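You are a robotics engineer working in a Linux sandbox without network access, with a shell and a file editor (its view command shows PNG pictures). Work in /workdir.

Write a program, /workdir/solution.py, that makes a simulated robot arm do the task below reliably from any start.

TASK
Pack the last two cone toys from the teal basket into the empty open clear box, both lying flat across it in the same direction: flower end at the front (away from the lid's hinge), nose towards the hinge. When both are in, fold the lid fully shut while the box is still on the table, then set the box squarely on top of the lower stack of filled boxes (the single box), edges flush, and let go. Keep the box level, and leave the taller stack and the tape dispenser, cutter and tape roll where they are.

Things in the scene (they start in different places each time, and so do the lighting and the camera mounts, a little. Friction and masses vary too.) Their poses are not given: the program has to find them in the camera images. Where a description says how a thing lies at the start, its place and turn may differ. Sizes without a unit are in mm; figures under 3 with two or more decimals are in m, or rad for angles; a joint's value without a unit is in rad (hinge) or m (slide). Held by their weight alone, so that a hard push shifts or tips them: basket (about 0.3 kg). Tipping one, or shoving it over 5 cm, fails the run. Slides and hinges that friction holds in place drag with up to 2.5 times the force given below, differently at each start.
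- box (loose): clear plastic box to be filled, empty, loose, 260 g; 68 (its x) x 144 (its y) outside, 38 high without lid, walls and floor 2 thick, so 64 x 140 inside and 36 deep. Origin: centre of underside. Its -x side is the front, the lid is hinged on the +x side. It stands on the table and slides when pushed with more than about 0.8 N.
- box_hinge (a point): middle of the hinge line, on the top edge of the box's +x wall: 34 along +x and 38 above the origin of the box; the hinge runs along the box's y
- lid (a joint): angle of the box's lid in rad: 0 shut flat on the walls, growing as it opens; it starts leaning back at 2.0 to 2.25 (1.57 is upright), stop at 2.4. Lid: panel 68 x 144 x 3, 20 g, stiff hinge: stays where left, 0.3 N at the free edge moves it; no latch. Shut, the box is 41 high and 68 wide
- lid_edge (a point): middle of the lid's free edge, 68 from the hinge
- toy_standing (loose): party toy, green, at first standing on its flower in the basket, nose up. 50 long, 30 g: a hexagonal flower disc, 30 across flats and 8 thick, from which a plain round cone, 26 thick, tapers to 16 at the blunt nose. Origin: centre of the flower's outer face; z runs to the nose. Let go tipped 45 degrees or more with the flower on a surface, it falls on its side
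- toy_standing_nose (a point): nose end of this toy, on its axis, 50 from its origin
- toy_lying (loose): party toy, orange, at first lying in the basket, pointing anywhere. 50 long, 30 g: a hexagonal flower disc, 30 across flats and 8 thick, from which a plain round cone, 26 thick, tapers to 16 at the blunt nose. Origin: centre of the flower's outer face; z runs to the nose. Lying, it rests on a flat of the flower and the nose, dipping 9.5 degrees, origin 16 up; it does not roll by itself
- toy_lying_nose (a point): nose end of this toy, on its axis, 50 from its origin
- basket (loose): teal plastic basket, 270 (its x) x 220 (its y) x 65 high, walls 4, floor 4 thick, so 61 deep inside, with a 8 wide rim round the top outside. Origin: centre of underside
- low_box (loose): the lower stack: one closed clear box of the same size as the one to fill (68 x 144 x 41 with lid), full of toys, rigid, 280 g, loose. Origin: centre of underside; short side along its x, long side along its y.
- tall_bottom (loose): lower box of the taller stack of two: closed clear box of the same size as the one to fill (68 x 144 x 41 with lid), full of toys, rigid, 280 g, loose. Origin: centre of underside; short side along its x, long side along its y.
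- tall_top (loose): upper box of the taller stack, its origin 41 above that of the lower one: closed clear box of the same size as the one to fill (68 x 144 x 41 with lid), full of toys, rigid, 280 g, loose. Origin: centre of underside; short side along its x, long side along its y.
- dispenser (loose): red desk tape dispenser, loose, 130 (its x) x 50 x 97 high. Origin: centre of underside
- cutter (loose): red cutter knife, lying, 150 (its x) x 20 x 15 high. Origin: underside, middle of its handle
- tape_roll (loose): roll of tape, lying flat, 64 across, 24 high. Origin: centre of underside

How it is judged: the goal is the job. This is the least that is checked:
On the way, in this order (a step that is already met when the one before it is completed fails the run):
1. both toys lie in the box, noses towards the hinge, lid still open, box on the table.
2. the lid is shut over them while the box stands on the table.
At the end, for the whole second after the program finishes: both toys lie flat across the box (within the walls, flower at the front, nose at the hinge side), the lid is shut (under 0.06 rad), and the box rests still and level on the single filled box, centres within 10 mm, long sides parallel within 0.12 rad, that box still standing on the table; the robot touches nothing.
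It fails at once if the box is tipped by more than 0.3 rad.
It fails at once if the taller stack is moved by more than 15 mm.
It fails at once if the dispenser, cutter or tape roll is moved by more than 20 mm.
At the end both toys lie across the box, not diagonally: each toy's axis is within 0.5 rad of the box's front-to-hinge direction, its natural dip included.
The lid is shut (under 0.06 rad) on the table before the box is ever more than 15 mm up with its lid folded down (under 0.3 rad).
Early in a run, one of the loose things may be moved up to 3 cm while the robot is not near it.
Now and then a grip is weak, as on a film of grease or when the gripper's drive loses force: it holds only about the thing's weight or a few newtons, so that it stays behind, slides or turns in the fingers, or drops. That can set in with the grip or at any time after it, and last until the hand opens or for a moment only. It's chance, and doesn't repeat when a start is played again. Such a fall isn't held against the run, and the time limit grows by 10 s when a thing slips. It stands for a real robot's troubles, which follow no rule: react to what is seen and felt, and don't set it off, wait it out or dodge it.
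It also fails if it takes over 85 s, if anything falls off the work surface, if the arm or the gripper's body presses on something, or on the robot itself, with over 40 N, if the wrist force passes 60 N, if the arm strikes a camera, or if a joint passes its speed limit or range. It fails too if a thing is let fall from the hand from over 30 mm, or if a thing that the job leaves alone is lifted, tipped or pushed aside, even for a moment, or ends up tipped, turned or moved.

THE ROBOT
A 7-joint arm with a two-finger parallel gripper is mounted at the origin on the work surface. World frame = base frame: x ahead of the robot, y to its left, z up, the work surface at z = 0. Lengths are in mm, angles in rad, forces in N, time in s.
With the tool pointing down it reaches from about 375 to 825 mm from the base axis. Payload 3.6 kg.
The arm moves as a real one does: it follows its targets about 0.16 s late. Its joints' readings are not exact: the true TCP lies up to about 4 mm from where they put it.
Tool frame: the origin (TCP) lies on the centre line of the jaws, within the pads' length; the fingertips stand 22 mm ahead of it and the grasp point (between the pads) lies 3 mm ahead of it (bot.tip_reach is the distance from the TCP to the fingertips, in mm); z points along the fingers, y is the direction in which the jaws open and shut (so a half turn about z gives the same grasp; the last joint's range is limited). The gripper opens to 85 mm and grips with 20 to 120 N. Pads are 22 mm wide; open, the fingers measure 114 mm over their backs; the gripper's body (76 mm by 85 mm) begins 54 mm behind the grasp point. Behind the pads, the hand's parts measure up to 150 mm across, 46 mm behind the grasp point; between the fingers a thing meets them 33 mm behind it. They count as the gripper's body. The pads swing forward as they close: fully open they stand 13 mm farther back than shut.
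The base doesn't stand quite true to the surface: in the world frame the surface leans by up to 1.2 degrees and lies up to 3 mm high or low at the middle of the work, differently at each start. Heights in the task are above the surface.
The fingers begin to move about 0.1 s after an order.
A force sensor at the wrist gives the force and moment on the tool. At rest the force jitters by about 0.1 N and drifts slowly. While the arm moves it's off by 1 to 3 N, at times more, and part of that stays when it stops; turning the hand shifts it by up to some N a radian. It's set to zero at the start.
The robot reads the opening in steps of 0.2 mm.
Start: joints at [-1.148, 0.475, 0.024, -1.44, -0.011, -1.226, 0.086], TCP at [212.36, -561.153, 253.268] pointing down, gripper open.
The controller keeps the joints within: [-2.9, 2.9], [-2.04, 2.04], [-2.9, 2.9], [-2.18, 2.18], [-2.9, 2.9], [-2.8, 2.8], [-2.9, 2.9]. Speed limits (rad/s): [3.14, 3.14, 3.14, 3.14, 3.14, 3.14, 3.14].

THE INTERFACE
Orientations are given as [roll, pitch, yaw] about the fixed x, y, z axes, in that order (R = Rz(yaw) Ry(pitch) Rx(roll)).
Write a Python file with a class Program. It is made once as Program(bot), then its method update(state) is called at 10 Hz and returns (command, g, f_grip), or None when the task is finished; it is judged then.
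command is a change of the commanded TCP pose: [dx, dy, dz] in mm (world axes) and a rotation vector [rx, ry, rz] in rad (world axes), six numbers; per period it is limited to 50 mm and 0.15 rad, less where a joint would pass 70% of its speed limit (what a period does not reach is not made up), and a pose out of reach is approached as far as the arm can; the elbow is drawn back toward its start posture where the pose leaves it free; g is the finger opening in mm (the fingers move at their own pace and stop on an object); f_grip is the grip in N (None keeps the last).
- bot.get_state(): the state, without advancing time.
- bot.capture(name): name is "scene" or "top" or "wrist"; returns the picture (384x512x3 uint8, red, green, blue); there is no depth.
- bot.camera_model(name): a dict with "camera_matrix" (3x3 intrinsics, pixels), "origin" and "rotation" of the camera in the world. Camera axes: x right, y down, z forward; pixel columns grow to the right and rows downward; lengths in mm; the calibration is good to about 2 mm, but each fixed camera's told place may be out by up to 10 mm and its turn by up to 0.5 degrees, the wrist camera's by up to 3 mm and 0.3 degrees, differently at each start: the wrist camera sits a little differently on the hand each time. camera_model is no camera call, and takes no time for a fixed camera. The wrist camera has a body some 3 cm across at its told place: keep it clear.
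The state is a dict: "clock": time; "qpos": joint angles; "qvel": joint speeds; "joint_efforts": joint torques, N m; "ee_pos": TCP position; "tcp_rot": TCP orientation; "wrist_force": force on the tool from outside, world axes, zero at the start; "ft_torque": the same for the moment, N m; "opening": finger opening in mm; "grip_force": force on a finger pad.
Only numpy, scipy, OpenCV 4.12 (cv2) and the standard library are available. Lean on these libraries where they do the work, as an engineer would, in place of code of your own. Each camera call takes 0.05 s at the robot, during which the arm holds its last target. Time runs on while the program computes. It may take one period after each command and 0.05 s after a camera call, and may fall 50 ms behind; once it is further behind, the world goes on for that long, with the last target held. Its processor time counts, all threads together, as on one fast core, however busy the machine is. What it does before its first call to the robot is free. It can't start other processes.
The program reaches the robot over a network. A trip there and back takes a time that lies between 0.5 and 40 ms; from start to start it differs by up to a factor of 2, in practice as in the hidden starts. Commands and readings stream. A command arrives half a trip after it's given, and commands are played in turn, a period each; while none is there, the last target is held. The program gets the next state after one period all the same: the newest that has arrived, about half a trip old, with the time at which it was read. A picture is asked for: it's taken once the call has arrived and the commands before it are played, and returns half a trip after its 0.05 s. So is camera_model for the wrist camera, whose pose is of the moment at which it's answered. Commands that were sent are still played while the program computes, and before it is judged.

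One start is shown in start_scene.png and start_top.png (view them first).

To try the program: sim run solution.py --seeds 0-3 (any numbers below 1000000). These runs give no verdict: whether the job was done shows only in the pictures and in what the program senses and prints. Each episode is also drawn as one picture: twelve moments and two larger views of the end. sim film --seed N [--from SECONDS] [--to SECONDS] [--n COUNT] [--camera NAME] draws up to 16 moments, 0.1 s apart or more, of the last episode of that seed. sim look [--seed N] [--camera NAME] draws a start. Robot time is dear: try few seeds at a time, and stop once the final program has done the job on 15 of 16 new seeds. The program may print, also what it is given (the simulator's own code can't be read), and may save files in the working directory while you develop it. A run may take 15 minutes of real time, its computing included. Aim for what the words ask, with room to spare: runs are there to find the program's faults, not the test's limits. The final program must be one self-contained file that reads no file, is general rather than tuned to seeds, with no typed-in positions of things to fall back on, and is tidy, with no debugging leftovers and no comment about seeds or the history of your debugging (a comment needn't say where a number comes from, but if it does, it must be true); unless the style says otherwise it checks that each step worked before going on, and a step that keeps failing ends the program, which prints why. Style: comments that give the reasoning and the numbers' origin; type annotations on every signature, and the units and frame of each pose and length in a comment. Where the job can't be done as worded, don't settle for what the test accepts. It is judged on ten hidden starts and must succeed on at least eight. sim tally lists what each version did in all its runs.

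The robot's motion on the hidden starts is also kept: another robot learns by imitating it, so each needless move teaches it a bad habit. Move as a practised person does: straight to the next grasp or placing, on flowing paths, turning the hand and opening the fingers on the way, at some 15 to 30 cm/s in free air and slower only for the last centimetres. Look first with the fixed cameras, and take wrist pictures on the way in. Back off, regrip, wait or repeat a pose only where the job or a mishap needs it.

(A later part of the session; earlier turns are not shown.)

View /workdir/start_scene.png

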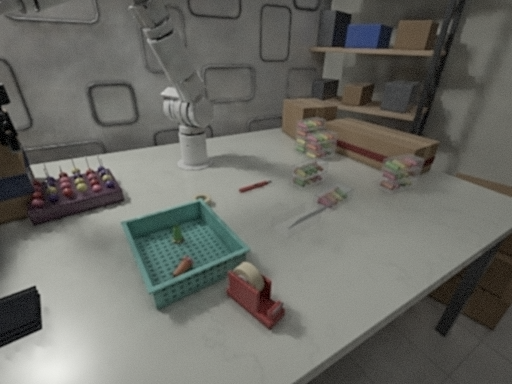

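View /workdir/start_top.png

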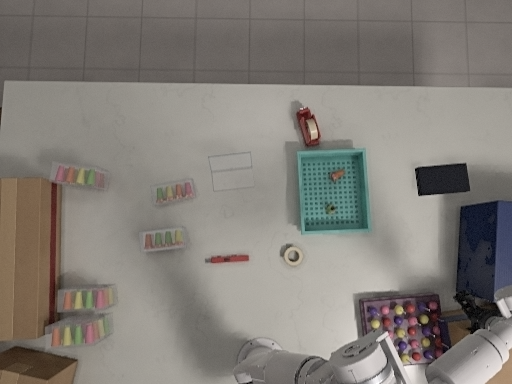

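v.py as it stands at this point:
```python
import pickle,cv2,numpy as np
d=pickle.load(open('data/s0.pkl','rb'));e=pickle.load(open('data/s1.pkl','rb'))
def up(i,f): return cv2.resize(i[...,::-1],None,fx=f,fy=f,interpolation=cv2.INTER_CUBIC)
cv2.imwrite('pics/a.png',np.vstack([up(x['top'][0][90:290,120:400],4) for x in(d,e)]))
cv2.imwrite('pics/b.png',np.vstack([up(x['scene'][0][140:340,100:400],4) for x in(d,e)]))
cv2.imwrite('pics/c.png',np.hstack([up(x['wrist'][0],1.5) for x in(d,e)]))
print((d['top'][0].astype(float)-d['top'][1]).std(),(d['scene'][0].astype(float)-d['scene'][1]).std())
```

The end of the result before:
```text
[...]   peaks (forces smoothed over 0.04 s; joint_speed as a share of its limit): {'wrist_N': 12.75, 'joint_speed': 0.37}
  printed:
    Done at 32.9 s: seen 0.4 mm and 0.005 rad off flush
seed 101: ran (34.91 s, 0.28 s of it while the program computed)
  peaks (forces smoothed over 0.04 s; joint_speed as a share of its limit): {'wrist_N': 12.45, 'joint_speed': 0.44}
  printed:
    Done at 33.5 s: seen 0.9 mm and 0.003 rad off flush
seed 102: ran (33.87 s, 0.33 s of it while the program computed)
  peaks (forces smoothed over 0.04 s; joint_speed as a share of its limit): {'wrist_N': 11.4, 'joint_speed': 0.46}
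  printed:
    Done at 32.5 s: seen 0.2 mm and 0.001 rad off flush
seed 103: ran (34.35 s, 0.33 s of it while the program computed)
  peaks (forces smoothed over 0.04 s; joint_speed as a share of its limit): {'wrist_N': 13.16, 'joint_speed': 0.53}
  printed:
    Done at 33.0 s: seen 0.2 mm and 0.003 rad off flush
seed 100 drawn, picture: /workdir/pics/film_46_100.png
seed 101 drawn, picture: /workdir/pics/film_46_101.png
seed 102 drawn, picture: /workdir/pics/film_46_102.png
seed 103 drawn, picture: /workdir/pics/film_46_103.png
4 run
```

```bash
cd /workdir; cat > ends.py <<'P'
import cv2,sys,glob,numpy as np,os
ims=[]
for k in sys.argv[1].split(','):
    f=max(glob.glob(f'pics/film_*_{k}.png'),key=os.path.getmtime); im=cv2.imread(f)
    side=cv2.resize(im[450:675,900:1200][30:180,70:270],(600,450),interpolation=cv2.INTER_CUBIC)
    ims.append(cv2.putText(np.hstack([im[675:],side]),k,(10,50),0,1,(0,0,255),2))
cv2.imwrite('pics/a.png',np.vstack(ims))
P
python3 ends.py 100,101,102,103
```

View /workdir/pics/a.png

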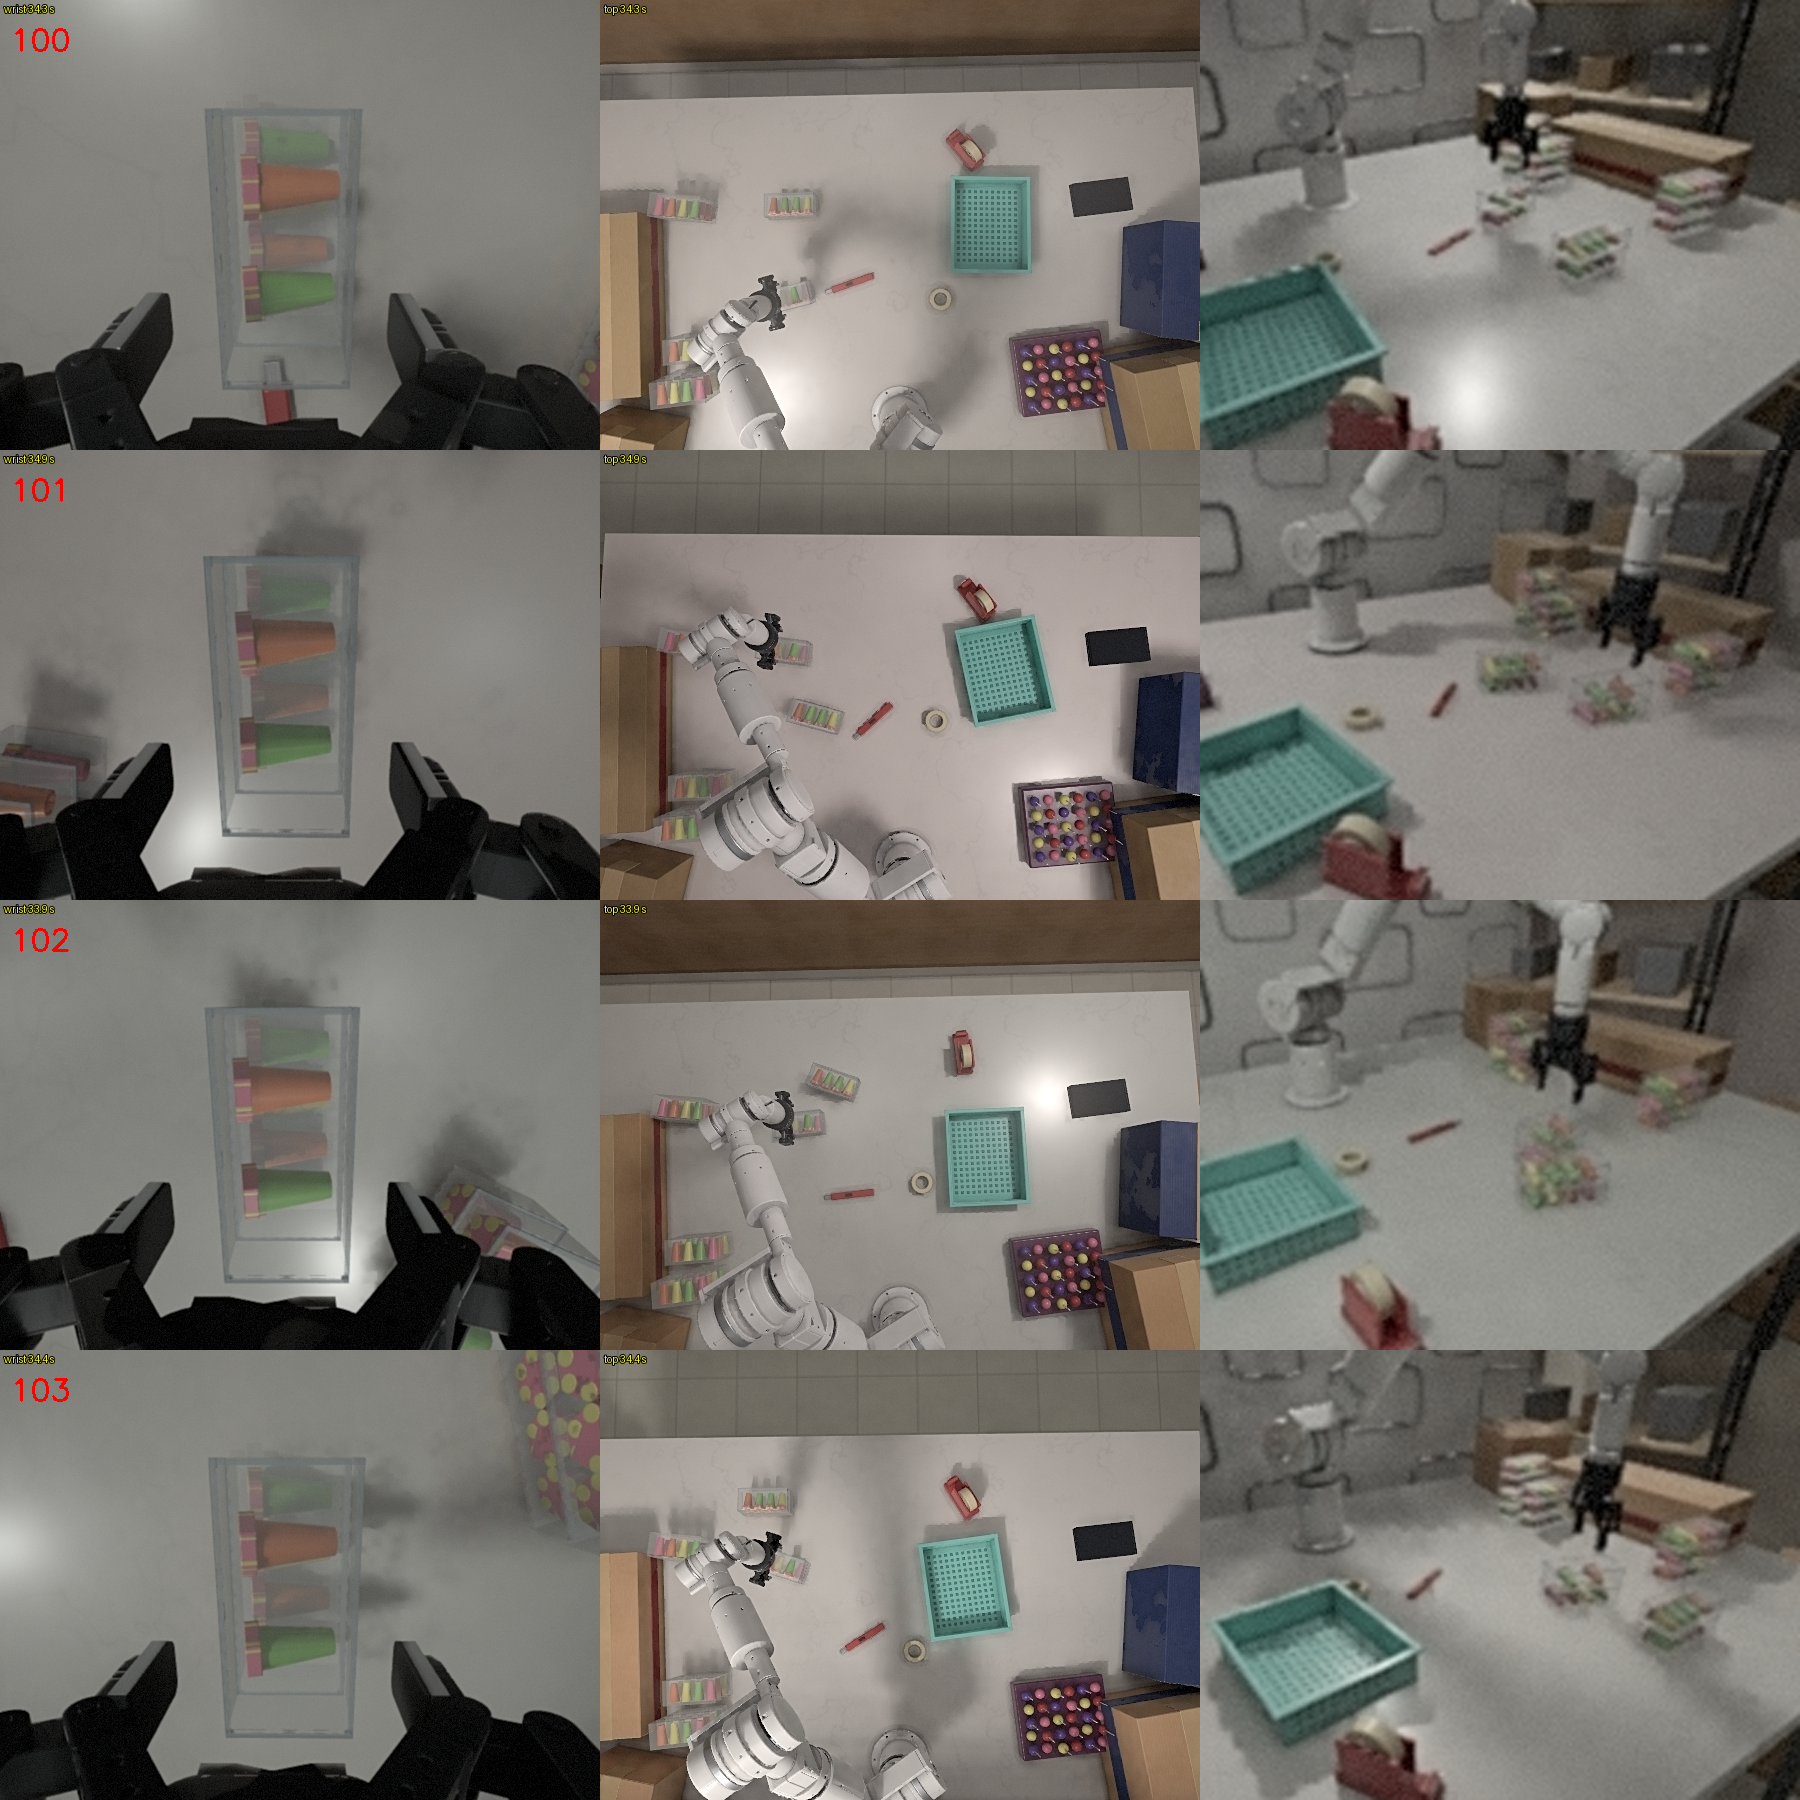

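```bash
cd /workdir; sim run solution.py --seeds 104-109; python3 ends.py 104,105,106,107,108,109; python3 -c "
import cv2;im=cv2.imread('pics/a.png')[:,:1200];h=im.shape[0]//2;import numpy as np;cv2.imwrite('pics/a.png',np.hstack([im[:h],im[h:]]))"
```

View /workdir/pics/a.png

```text
seed 104: ran (34.18 s, 0.5 s of it while the program computed)
  peaks (forces smoothed over 0.04 s; joint_speed as a share of its limit): {'wrist_N': 16.35, 'joint_speed': 0.37}
  printed:
    Done at 32.8 s: seen 0.6 mm and 0.003 rad off flush
seed 105: ran (38.13 s, 0.24 s of it while the program computed)
  peaks (forces smoothed over 0.04 s; joint_speed as a share of its limit): {'wrist_N': 15.21, 'joint_speed': 0.52}
  printed:
    Trying to stack the box, at 29.1 s: the load slipped out of the fingers
    Done at 36.8 s: seen 0.3 mm and 0.004 rad off flush
seed 106: ran (35.1 s, 0.52 s of it while the program computed)
  peaks (forces smoothed over 0.04 s; joint_speed as a share of its limit): {'wrist_N': 17.36, 'joint_speed': 0.5}
  printed:
    Done at 33.7 s: seen 0.4 mm and 0.008 rad off flush
seed 107: ran (34.15 s, 0.33 s of it while the program computed)
  peaks (forces smoothed over 0.04 s; joint_speed as a share of its limit): {'wrist_N': 14.92, 'joint_speed': 0.39}
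  printed:
    Done at 32.8 s: seen 0.1 mm and 0.002 rad off flush
seed 108: ran (33.93 s, 0.24 s of it while the program computed)
  peaks (forces smoothed over 0.04 s; joint_speed as a share of its limit): {'wrist_N': 17.58, 'joint_speed': 0.58}
  printed:
    Done at 32.6 s: seen 0.5 mm and 0.008 rad off flush
seed 109: ran (34.98 s, 0.53 s of it while the program computed)
  peaks (forces smoothed over 0.04 s; joint_speed as a share of its limit): {'wrist_N': 14.3, 'joint_speed': 0.37}
  printed:
    Done at 33.6 s: seen 0.4 mm and 0.002 rad off flush
seed 104 drawn, picture: /workdir/pics/film_52_104.png
seed 105 drawn, picture: /workdir/pics/film_52_105.png
seed 106 drawn, picture: /workdir/pics/film_52_106.png
seed 107 drawn, picture: /workdir/pics/film_52_107.png
seed 108 drawn, picture: /workdir/pics/film_52_108.png
seed 109 drawn, picture: /workdir/pics/film_52_109.png
6 run
```

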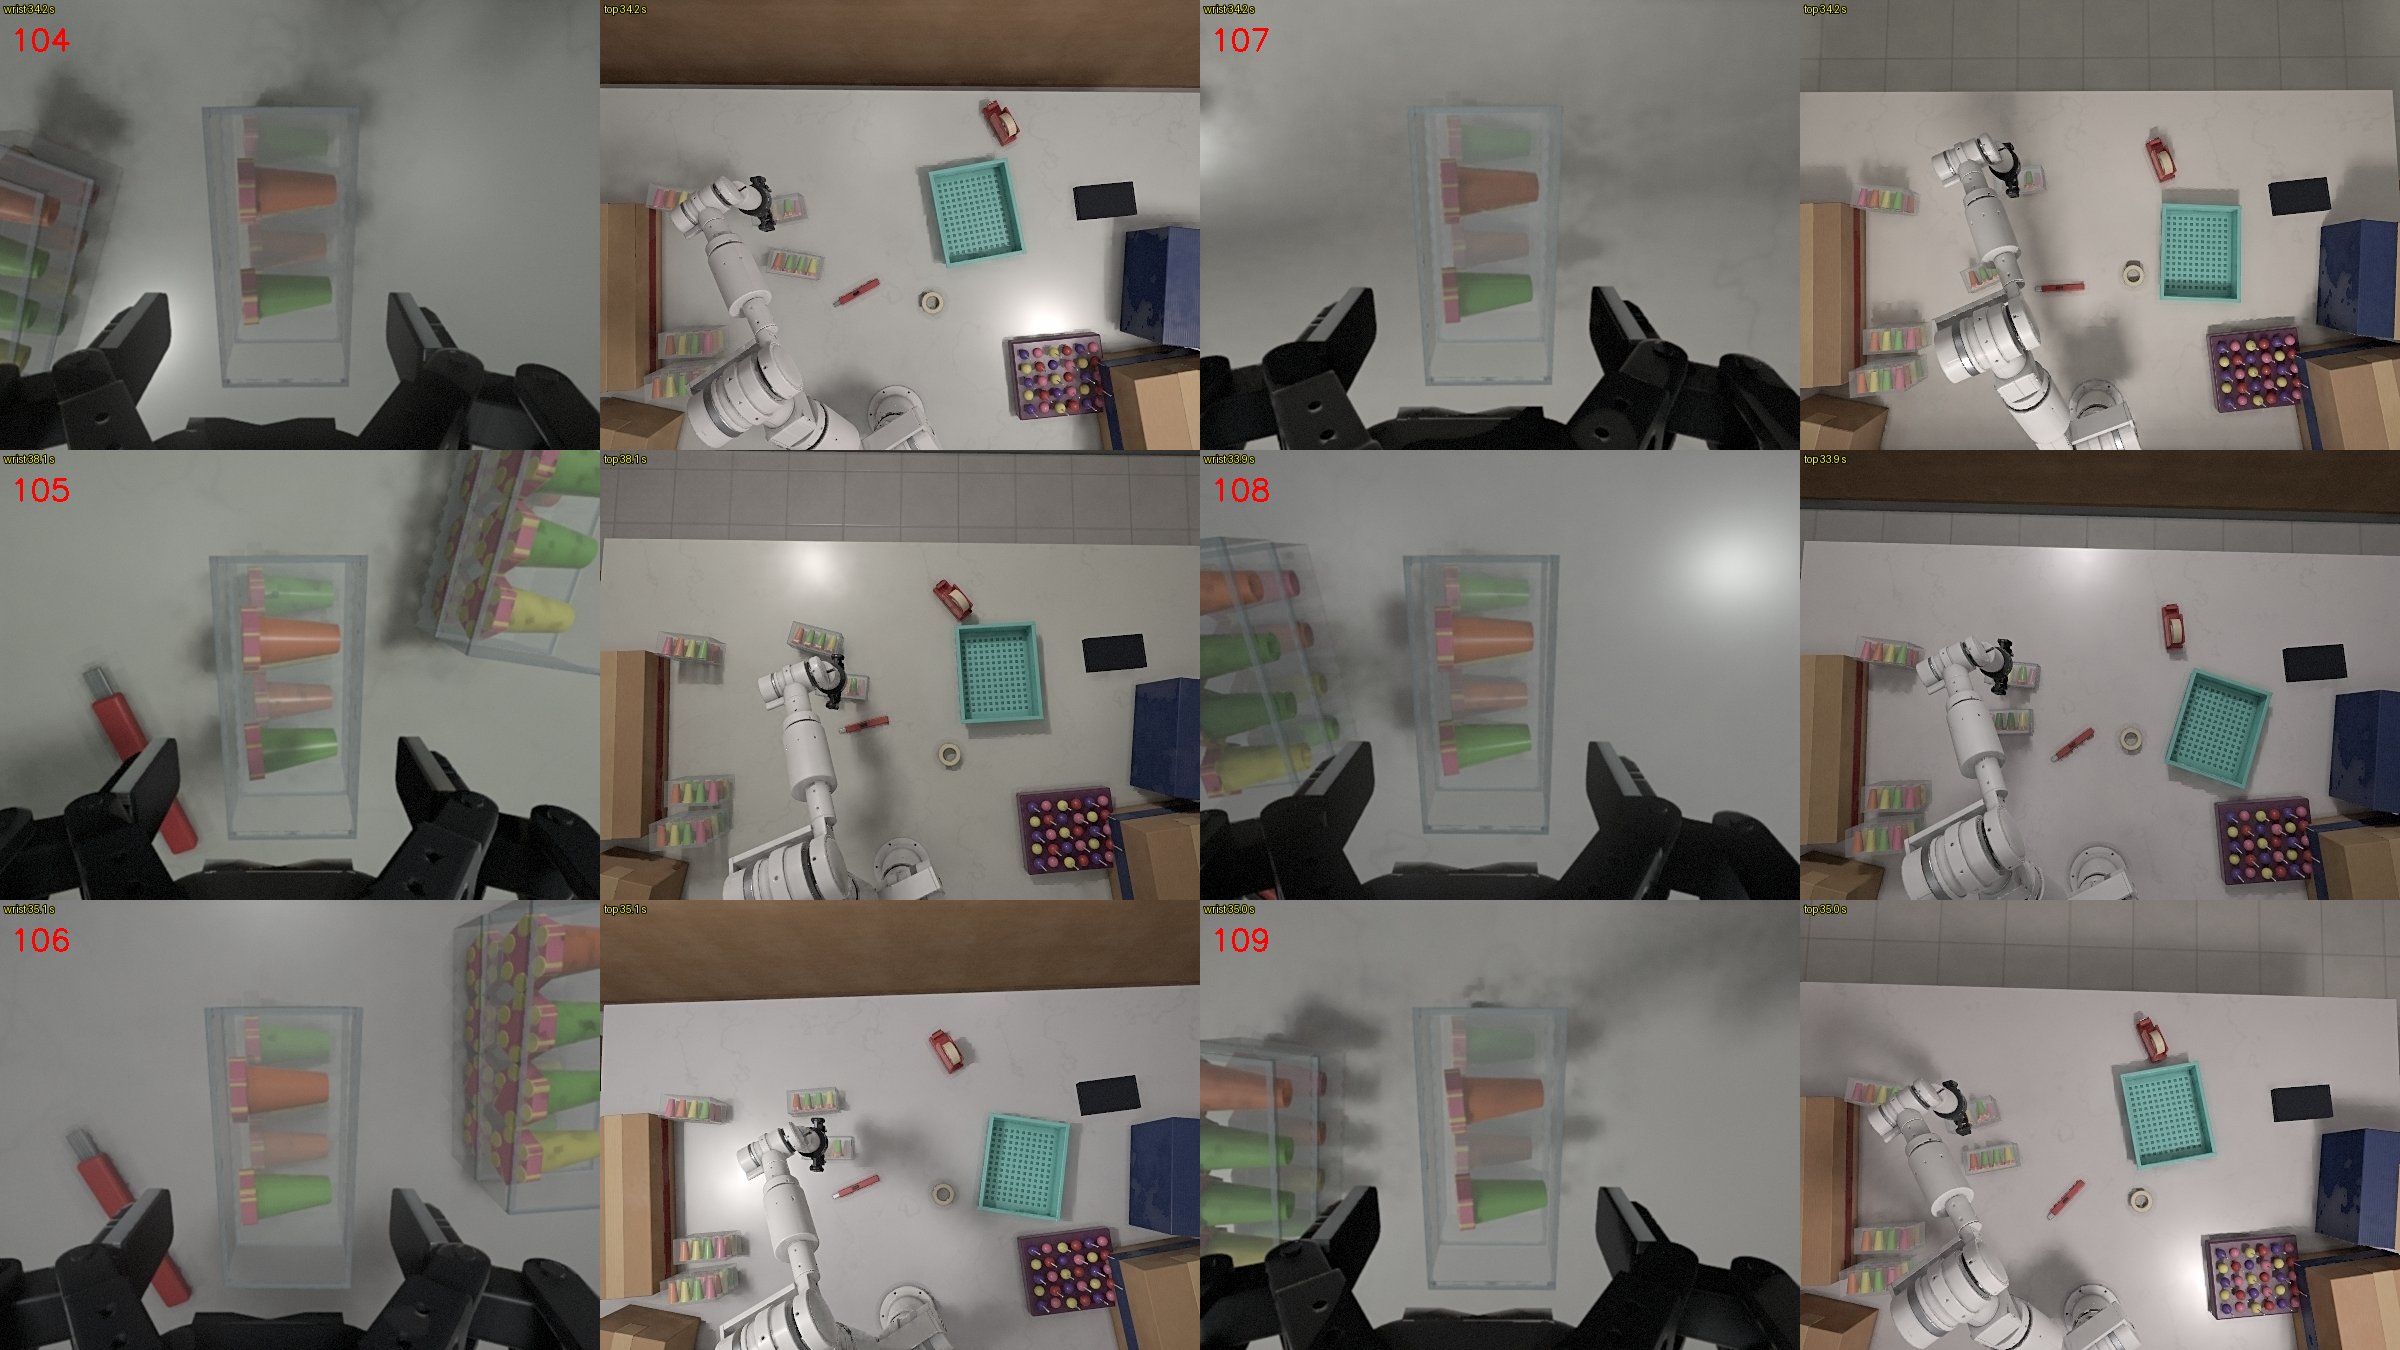

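```bash
cd /workdir; sim run solution.py --seeds 110-115; python3 ends.py 110,111,112,113,114,115; python3 -c "
import cv2;im=cv2.imread('pics/a.png')[:,:1200];h=im.shape[0]//2;import numpy as np;cv2.imwrite('pics/a.png',np.hstack([im[:h],im[h:]]))"; sim tally
```

View /workdir/pics/a.png

```text
seed 110: ran (35.18 s, 0.32 s of it while the program computed)
  peaks (forces smoothed over 0.04 s; joint_speed as a share of its limit): {'wrist_N': 11.13, 'joint_speed': 0.38}
  printed:
    Done at 33.8 s: seen 0.2 mm and 0.003 rad off flush
seed 111: ran (34.97 s, 0.63 s of it while the program computed)
  peaks (forces smoothed over 0.04 s; joint_speed as a share of its limit): {'wrist_N': 10.32, 'joint_speed': 0.52}
  printed:
    Done at 33.6 s: seen 0.4 mm and 0.004 rad off flush
seed 112: ran (36.46 s, 0.34 s of it while the program computed)
  peaks (forces smoothed over 0.04 s; joint_speed as a share of its limit): {'wrist_N': 14.99, 'joint_speed': 0.52}
  printed:
    Trying to pack the green toy, at 22.4 s: it does not lie across the box
    Done at 35.1 s: seen 0.1 mm and 0.006 rad off flush
seed 113: ran (33.8 s, 0.26 s of it while the program computed)
  peaks (forces smoothed over 0.04 s; joint_speed as a share of its limit): {'wrist_N': 11.74, 'joint_speed': 0.47}
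  printed:
    Done at 32.4 s: seen 0.3 mm and 0.004 rad off flush
seed 114: ran (34.32 s, 0.28 s of it while the program computed)
  peaks (forces smoothed over 0.04 s; joint_speed as a share of its limit): {'wrist_N': 13.4, 'joint_speed': 0.53}
  printed:
    Done at 33.0 s: seen 0.5 mm and 0.001 rad off flush
seed 115: ran (35.71 s, 0.42 s of it while the program computed)
  peaks (forces smoothed over 0.04 s; joint_speed as a share of its limit): {'wrist_N': 11.45, 'joint_speed': 0.39}
  printed:
    Done at 34.3 s: seen 0.5 mm and 0.004 rad off flush
seed 110 drawn, picture: /workdir/pics/film_58_110.png
seed 111 drawn, picture: /workdir/pics/film_58_111.png
seed 112 drawn, picture: /workdir/pics/film_58_112.png
seed 113 drawn, picture: /workdir/pics/film_58_113.png
seed 114 drawn, picture: /workdir/pics/film_58_114.png
seed 115 drawn, picture: /workdir/pics/film_58_115.png
6 run
versions 1-2: 3 runs
version 3, probe0.py: 16 runs, on seeds 2-17; peak wrist force 0 N, highest fall 0 mm, largest shift of a thing to be left alone 0 mm
version 4, probe2.py: 1 runs, on seeds 0; peak wrist force 24 N, highest fall 0 mm, largest shift of a thing to be left alone 0 mm
version 5, devrun.py: 1 runs, on seeds 0; peak wrist force 0 N, highest fall 0 mm, largest shift of a thing to be left alone 0 mm
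version 6, devrun.py: 1 runs, on seeds 0; peak wrist force 17 N, highest fall 0 mm, largest shift of a thing to be left alone 0 mm
version 7, devrun.py: 4 runs, on seeds 0-3; peak wrist force 21 N, highest fall 1 mm, largest shift of a thing to be left alone 1 mm
version 8, devrun.py: 4 runs, on seeds 4-7; peak wrist force 15 N, highest fall 2 mm, largest shift of a thing to be left alone 0 mm
version 9, devrun.py: 4 runs, on seeds 1,4,11,31; peak wrist force 18 N, highest fall 1 mm, largest shift of a thing to be left alone 0 mm
version 10, devrun.py: 2 runs, on seeds 6,13; peak wrist force 36 N, highest fall 84 mm, largest shift of a thing to be left alone 0 mm
version 11, devrun.py: 2 runs, on seeds 14,19; peak wrist force 22 N, highest fall 75 mm, largest shift of a thing to be left alone 0 mm
version 12, devrun.py: 2 runs, on seeds 28,35; peak wrist force 62 N, highest fall 86 mm, largest shift of a thing to be left alone 0 mm
version 13, devrun.py: 2 runs, on seeds 35,38; peak wrist force 14 N, highest fall 86 mm, largest shift of a thing to be left alone 0 mm
version 14, solution.py as it stands: 16 runs, on seeds 100-115; peak wrist force 18 N, highest fall 6 mm, largest shift of a thing to be left alone 0 mm
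```

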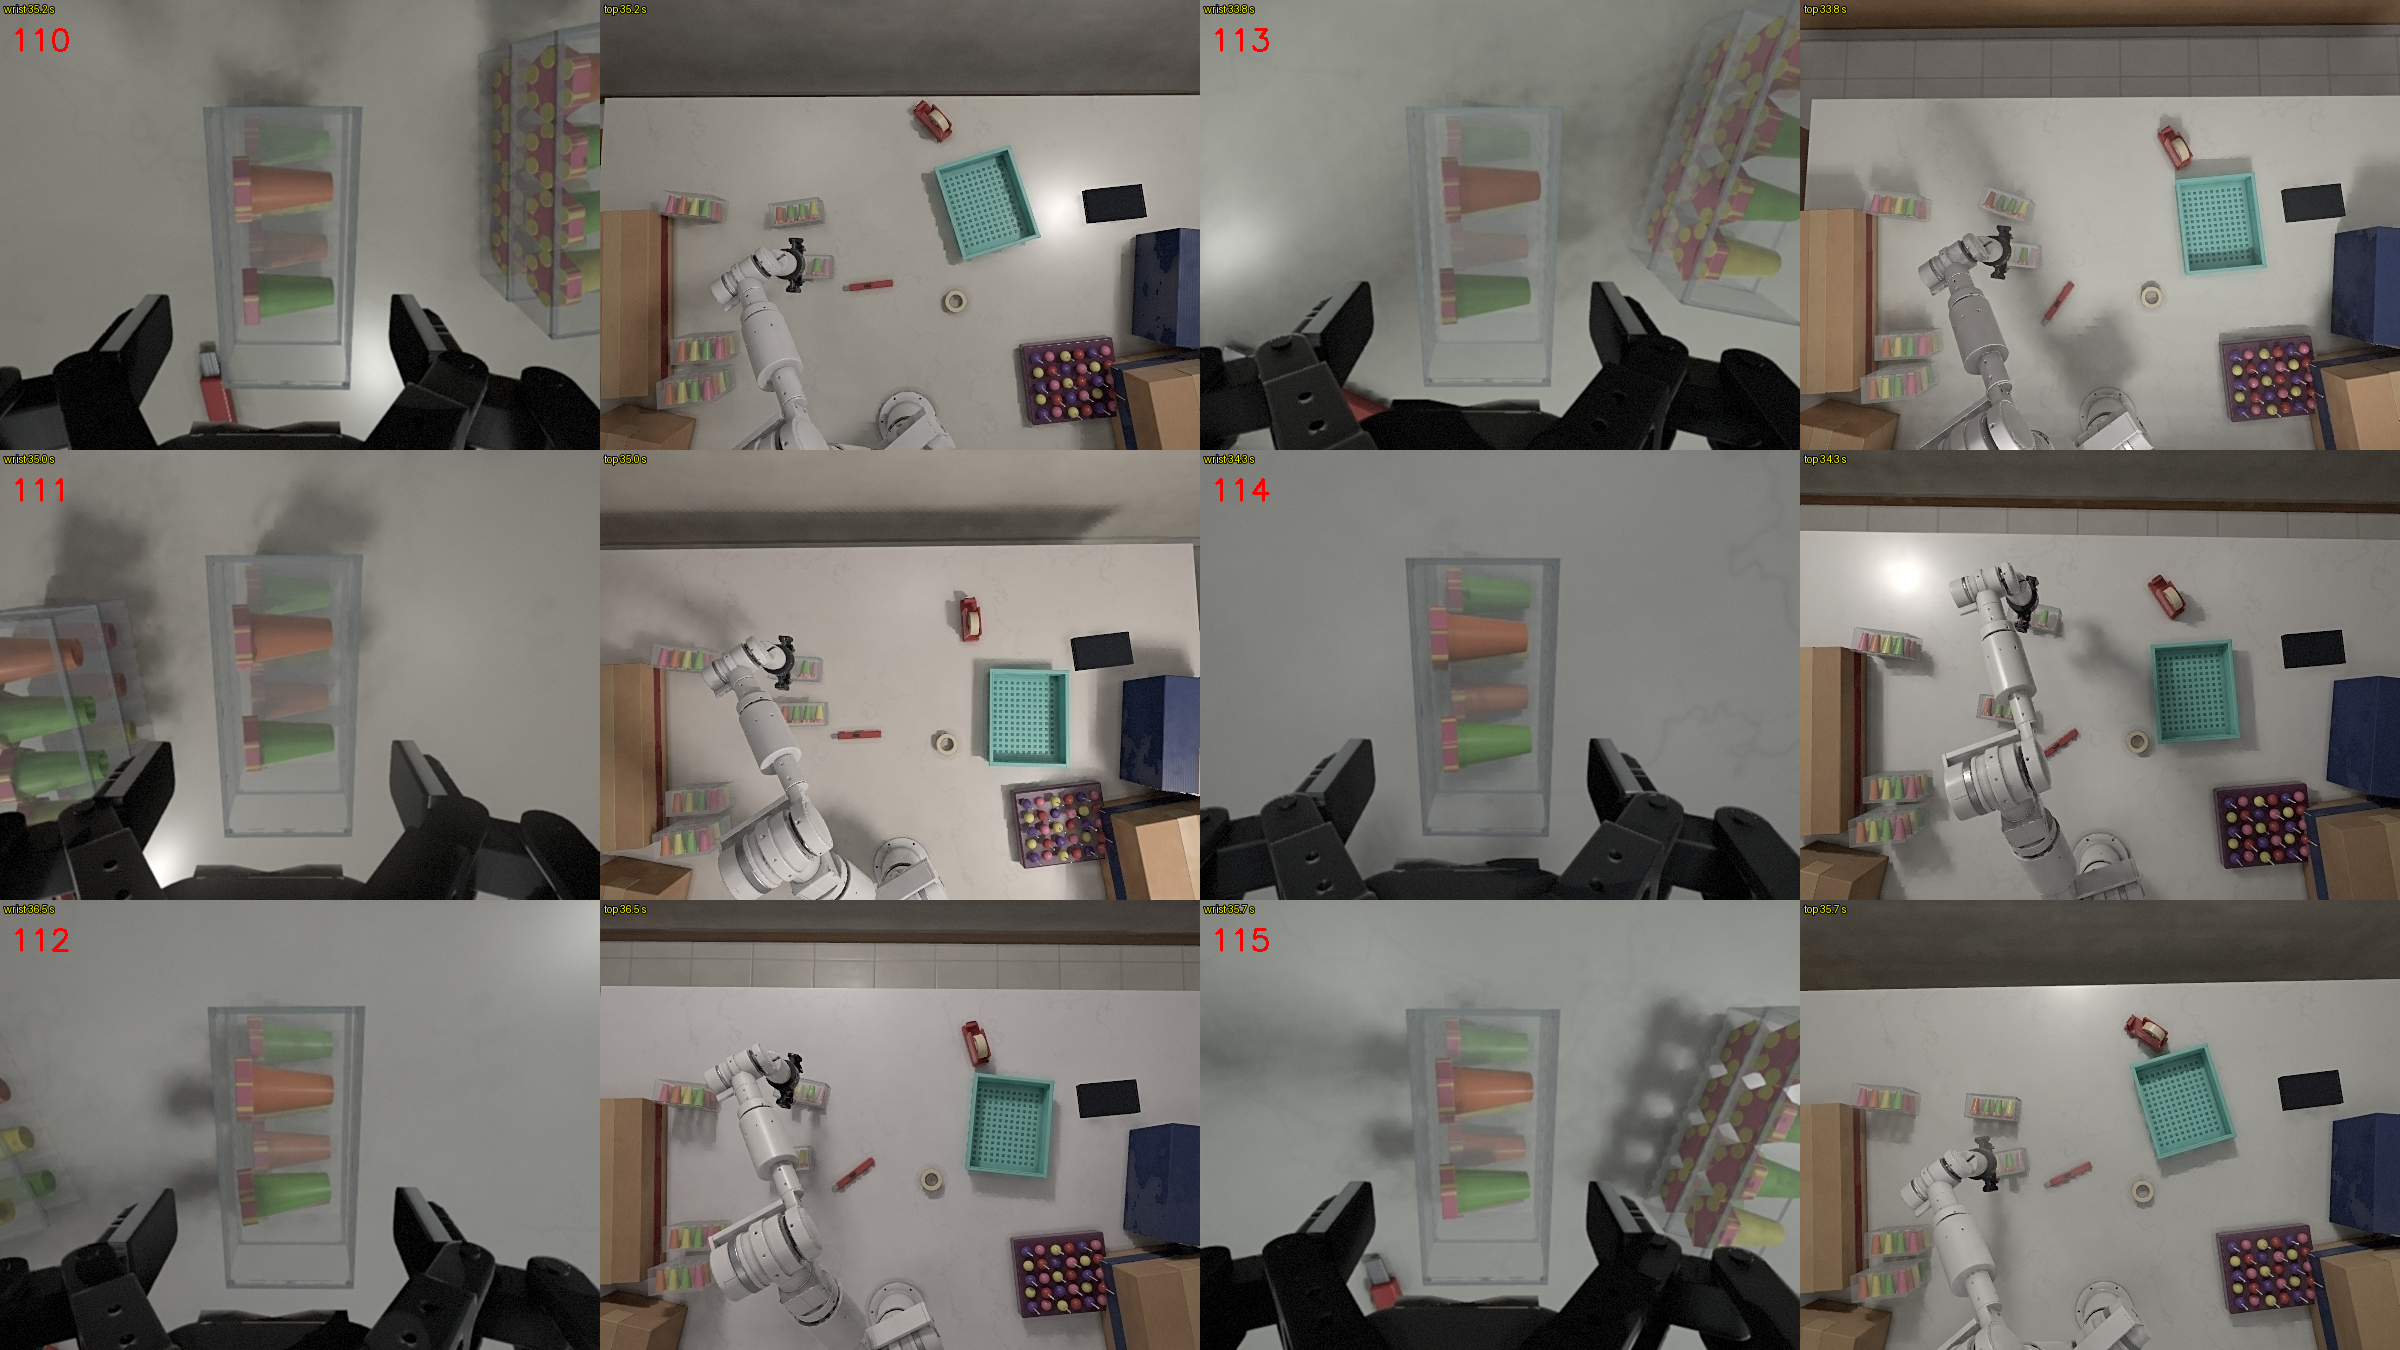

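```bash
cd /workdir; sim film --seed 112 --from 21.2 --to 24.2 --n 12 --camera wrist | tee /tmp/f.txt; cp $(awk '{print $2}' /tmp/f.txt) pics/a.png; grep -n "open(\|DEBUG\|print(" solution.py
```

View /workdir/pics/a.png

```text
picture: /workdir/pics/part_4_112.png
286:def footprint(points: Array) -> tuple[Thing, Array]:
307:        guess = footprint(view.on_level(pixels_of(parts[0]), BASKET_HEIGHT))[0]
483:        place, half = footprint(top.on_level(pixels_of(blob), ROW_HEIGHT))
488:        place, half = footprint(top.on_level(pixels_of(blob), ROW_HEIGHT))
496:    place = footprint(top.on_level(pixels, layer * BOX_HEIGHT + ROW_HEIGHT))[0]
874:            print(f"Stopped at {state['clock']:.1f} s: {why}")
890:        print(f"Done at {self.arm.state['clock']:.1f} s: seen {off_centre:.1f} mm and {askew:.3f} rad off flush")
898:                print(f"Trying to {name}, at {self.arm.state['clock']:.1f} s: {why}")
```

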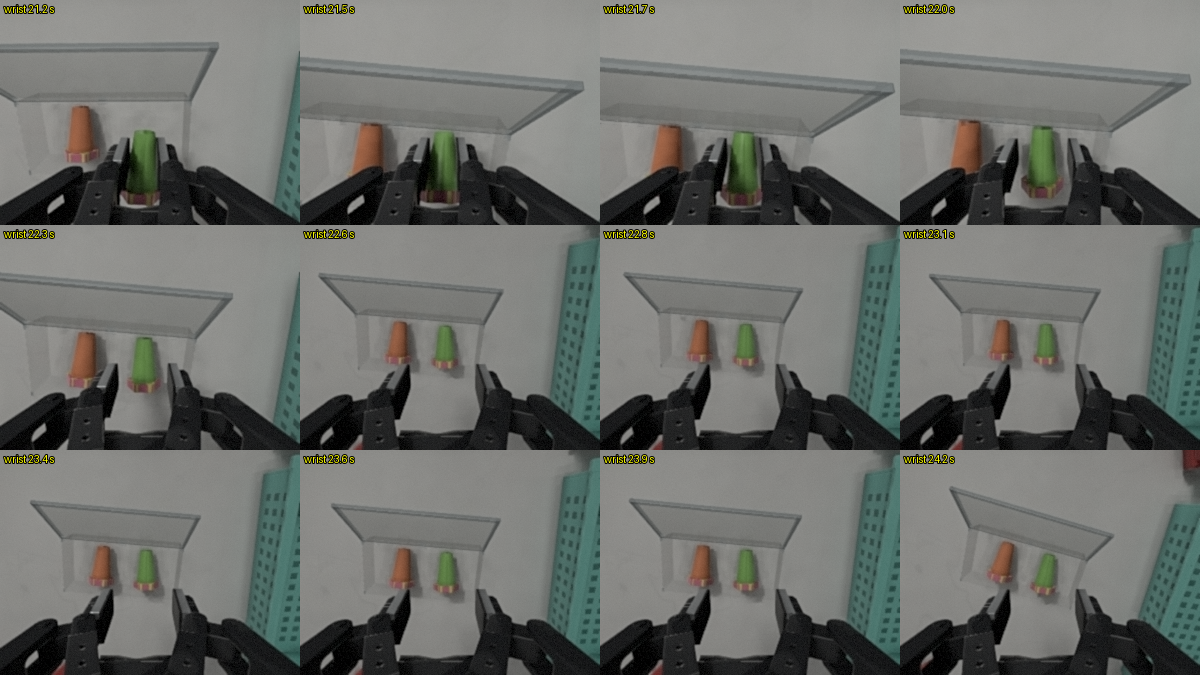

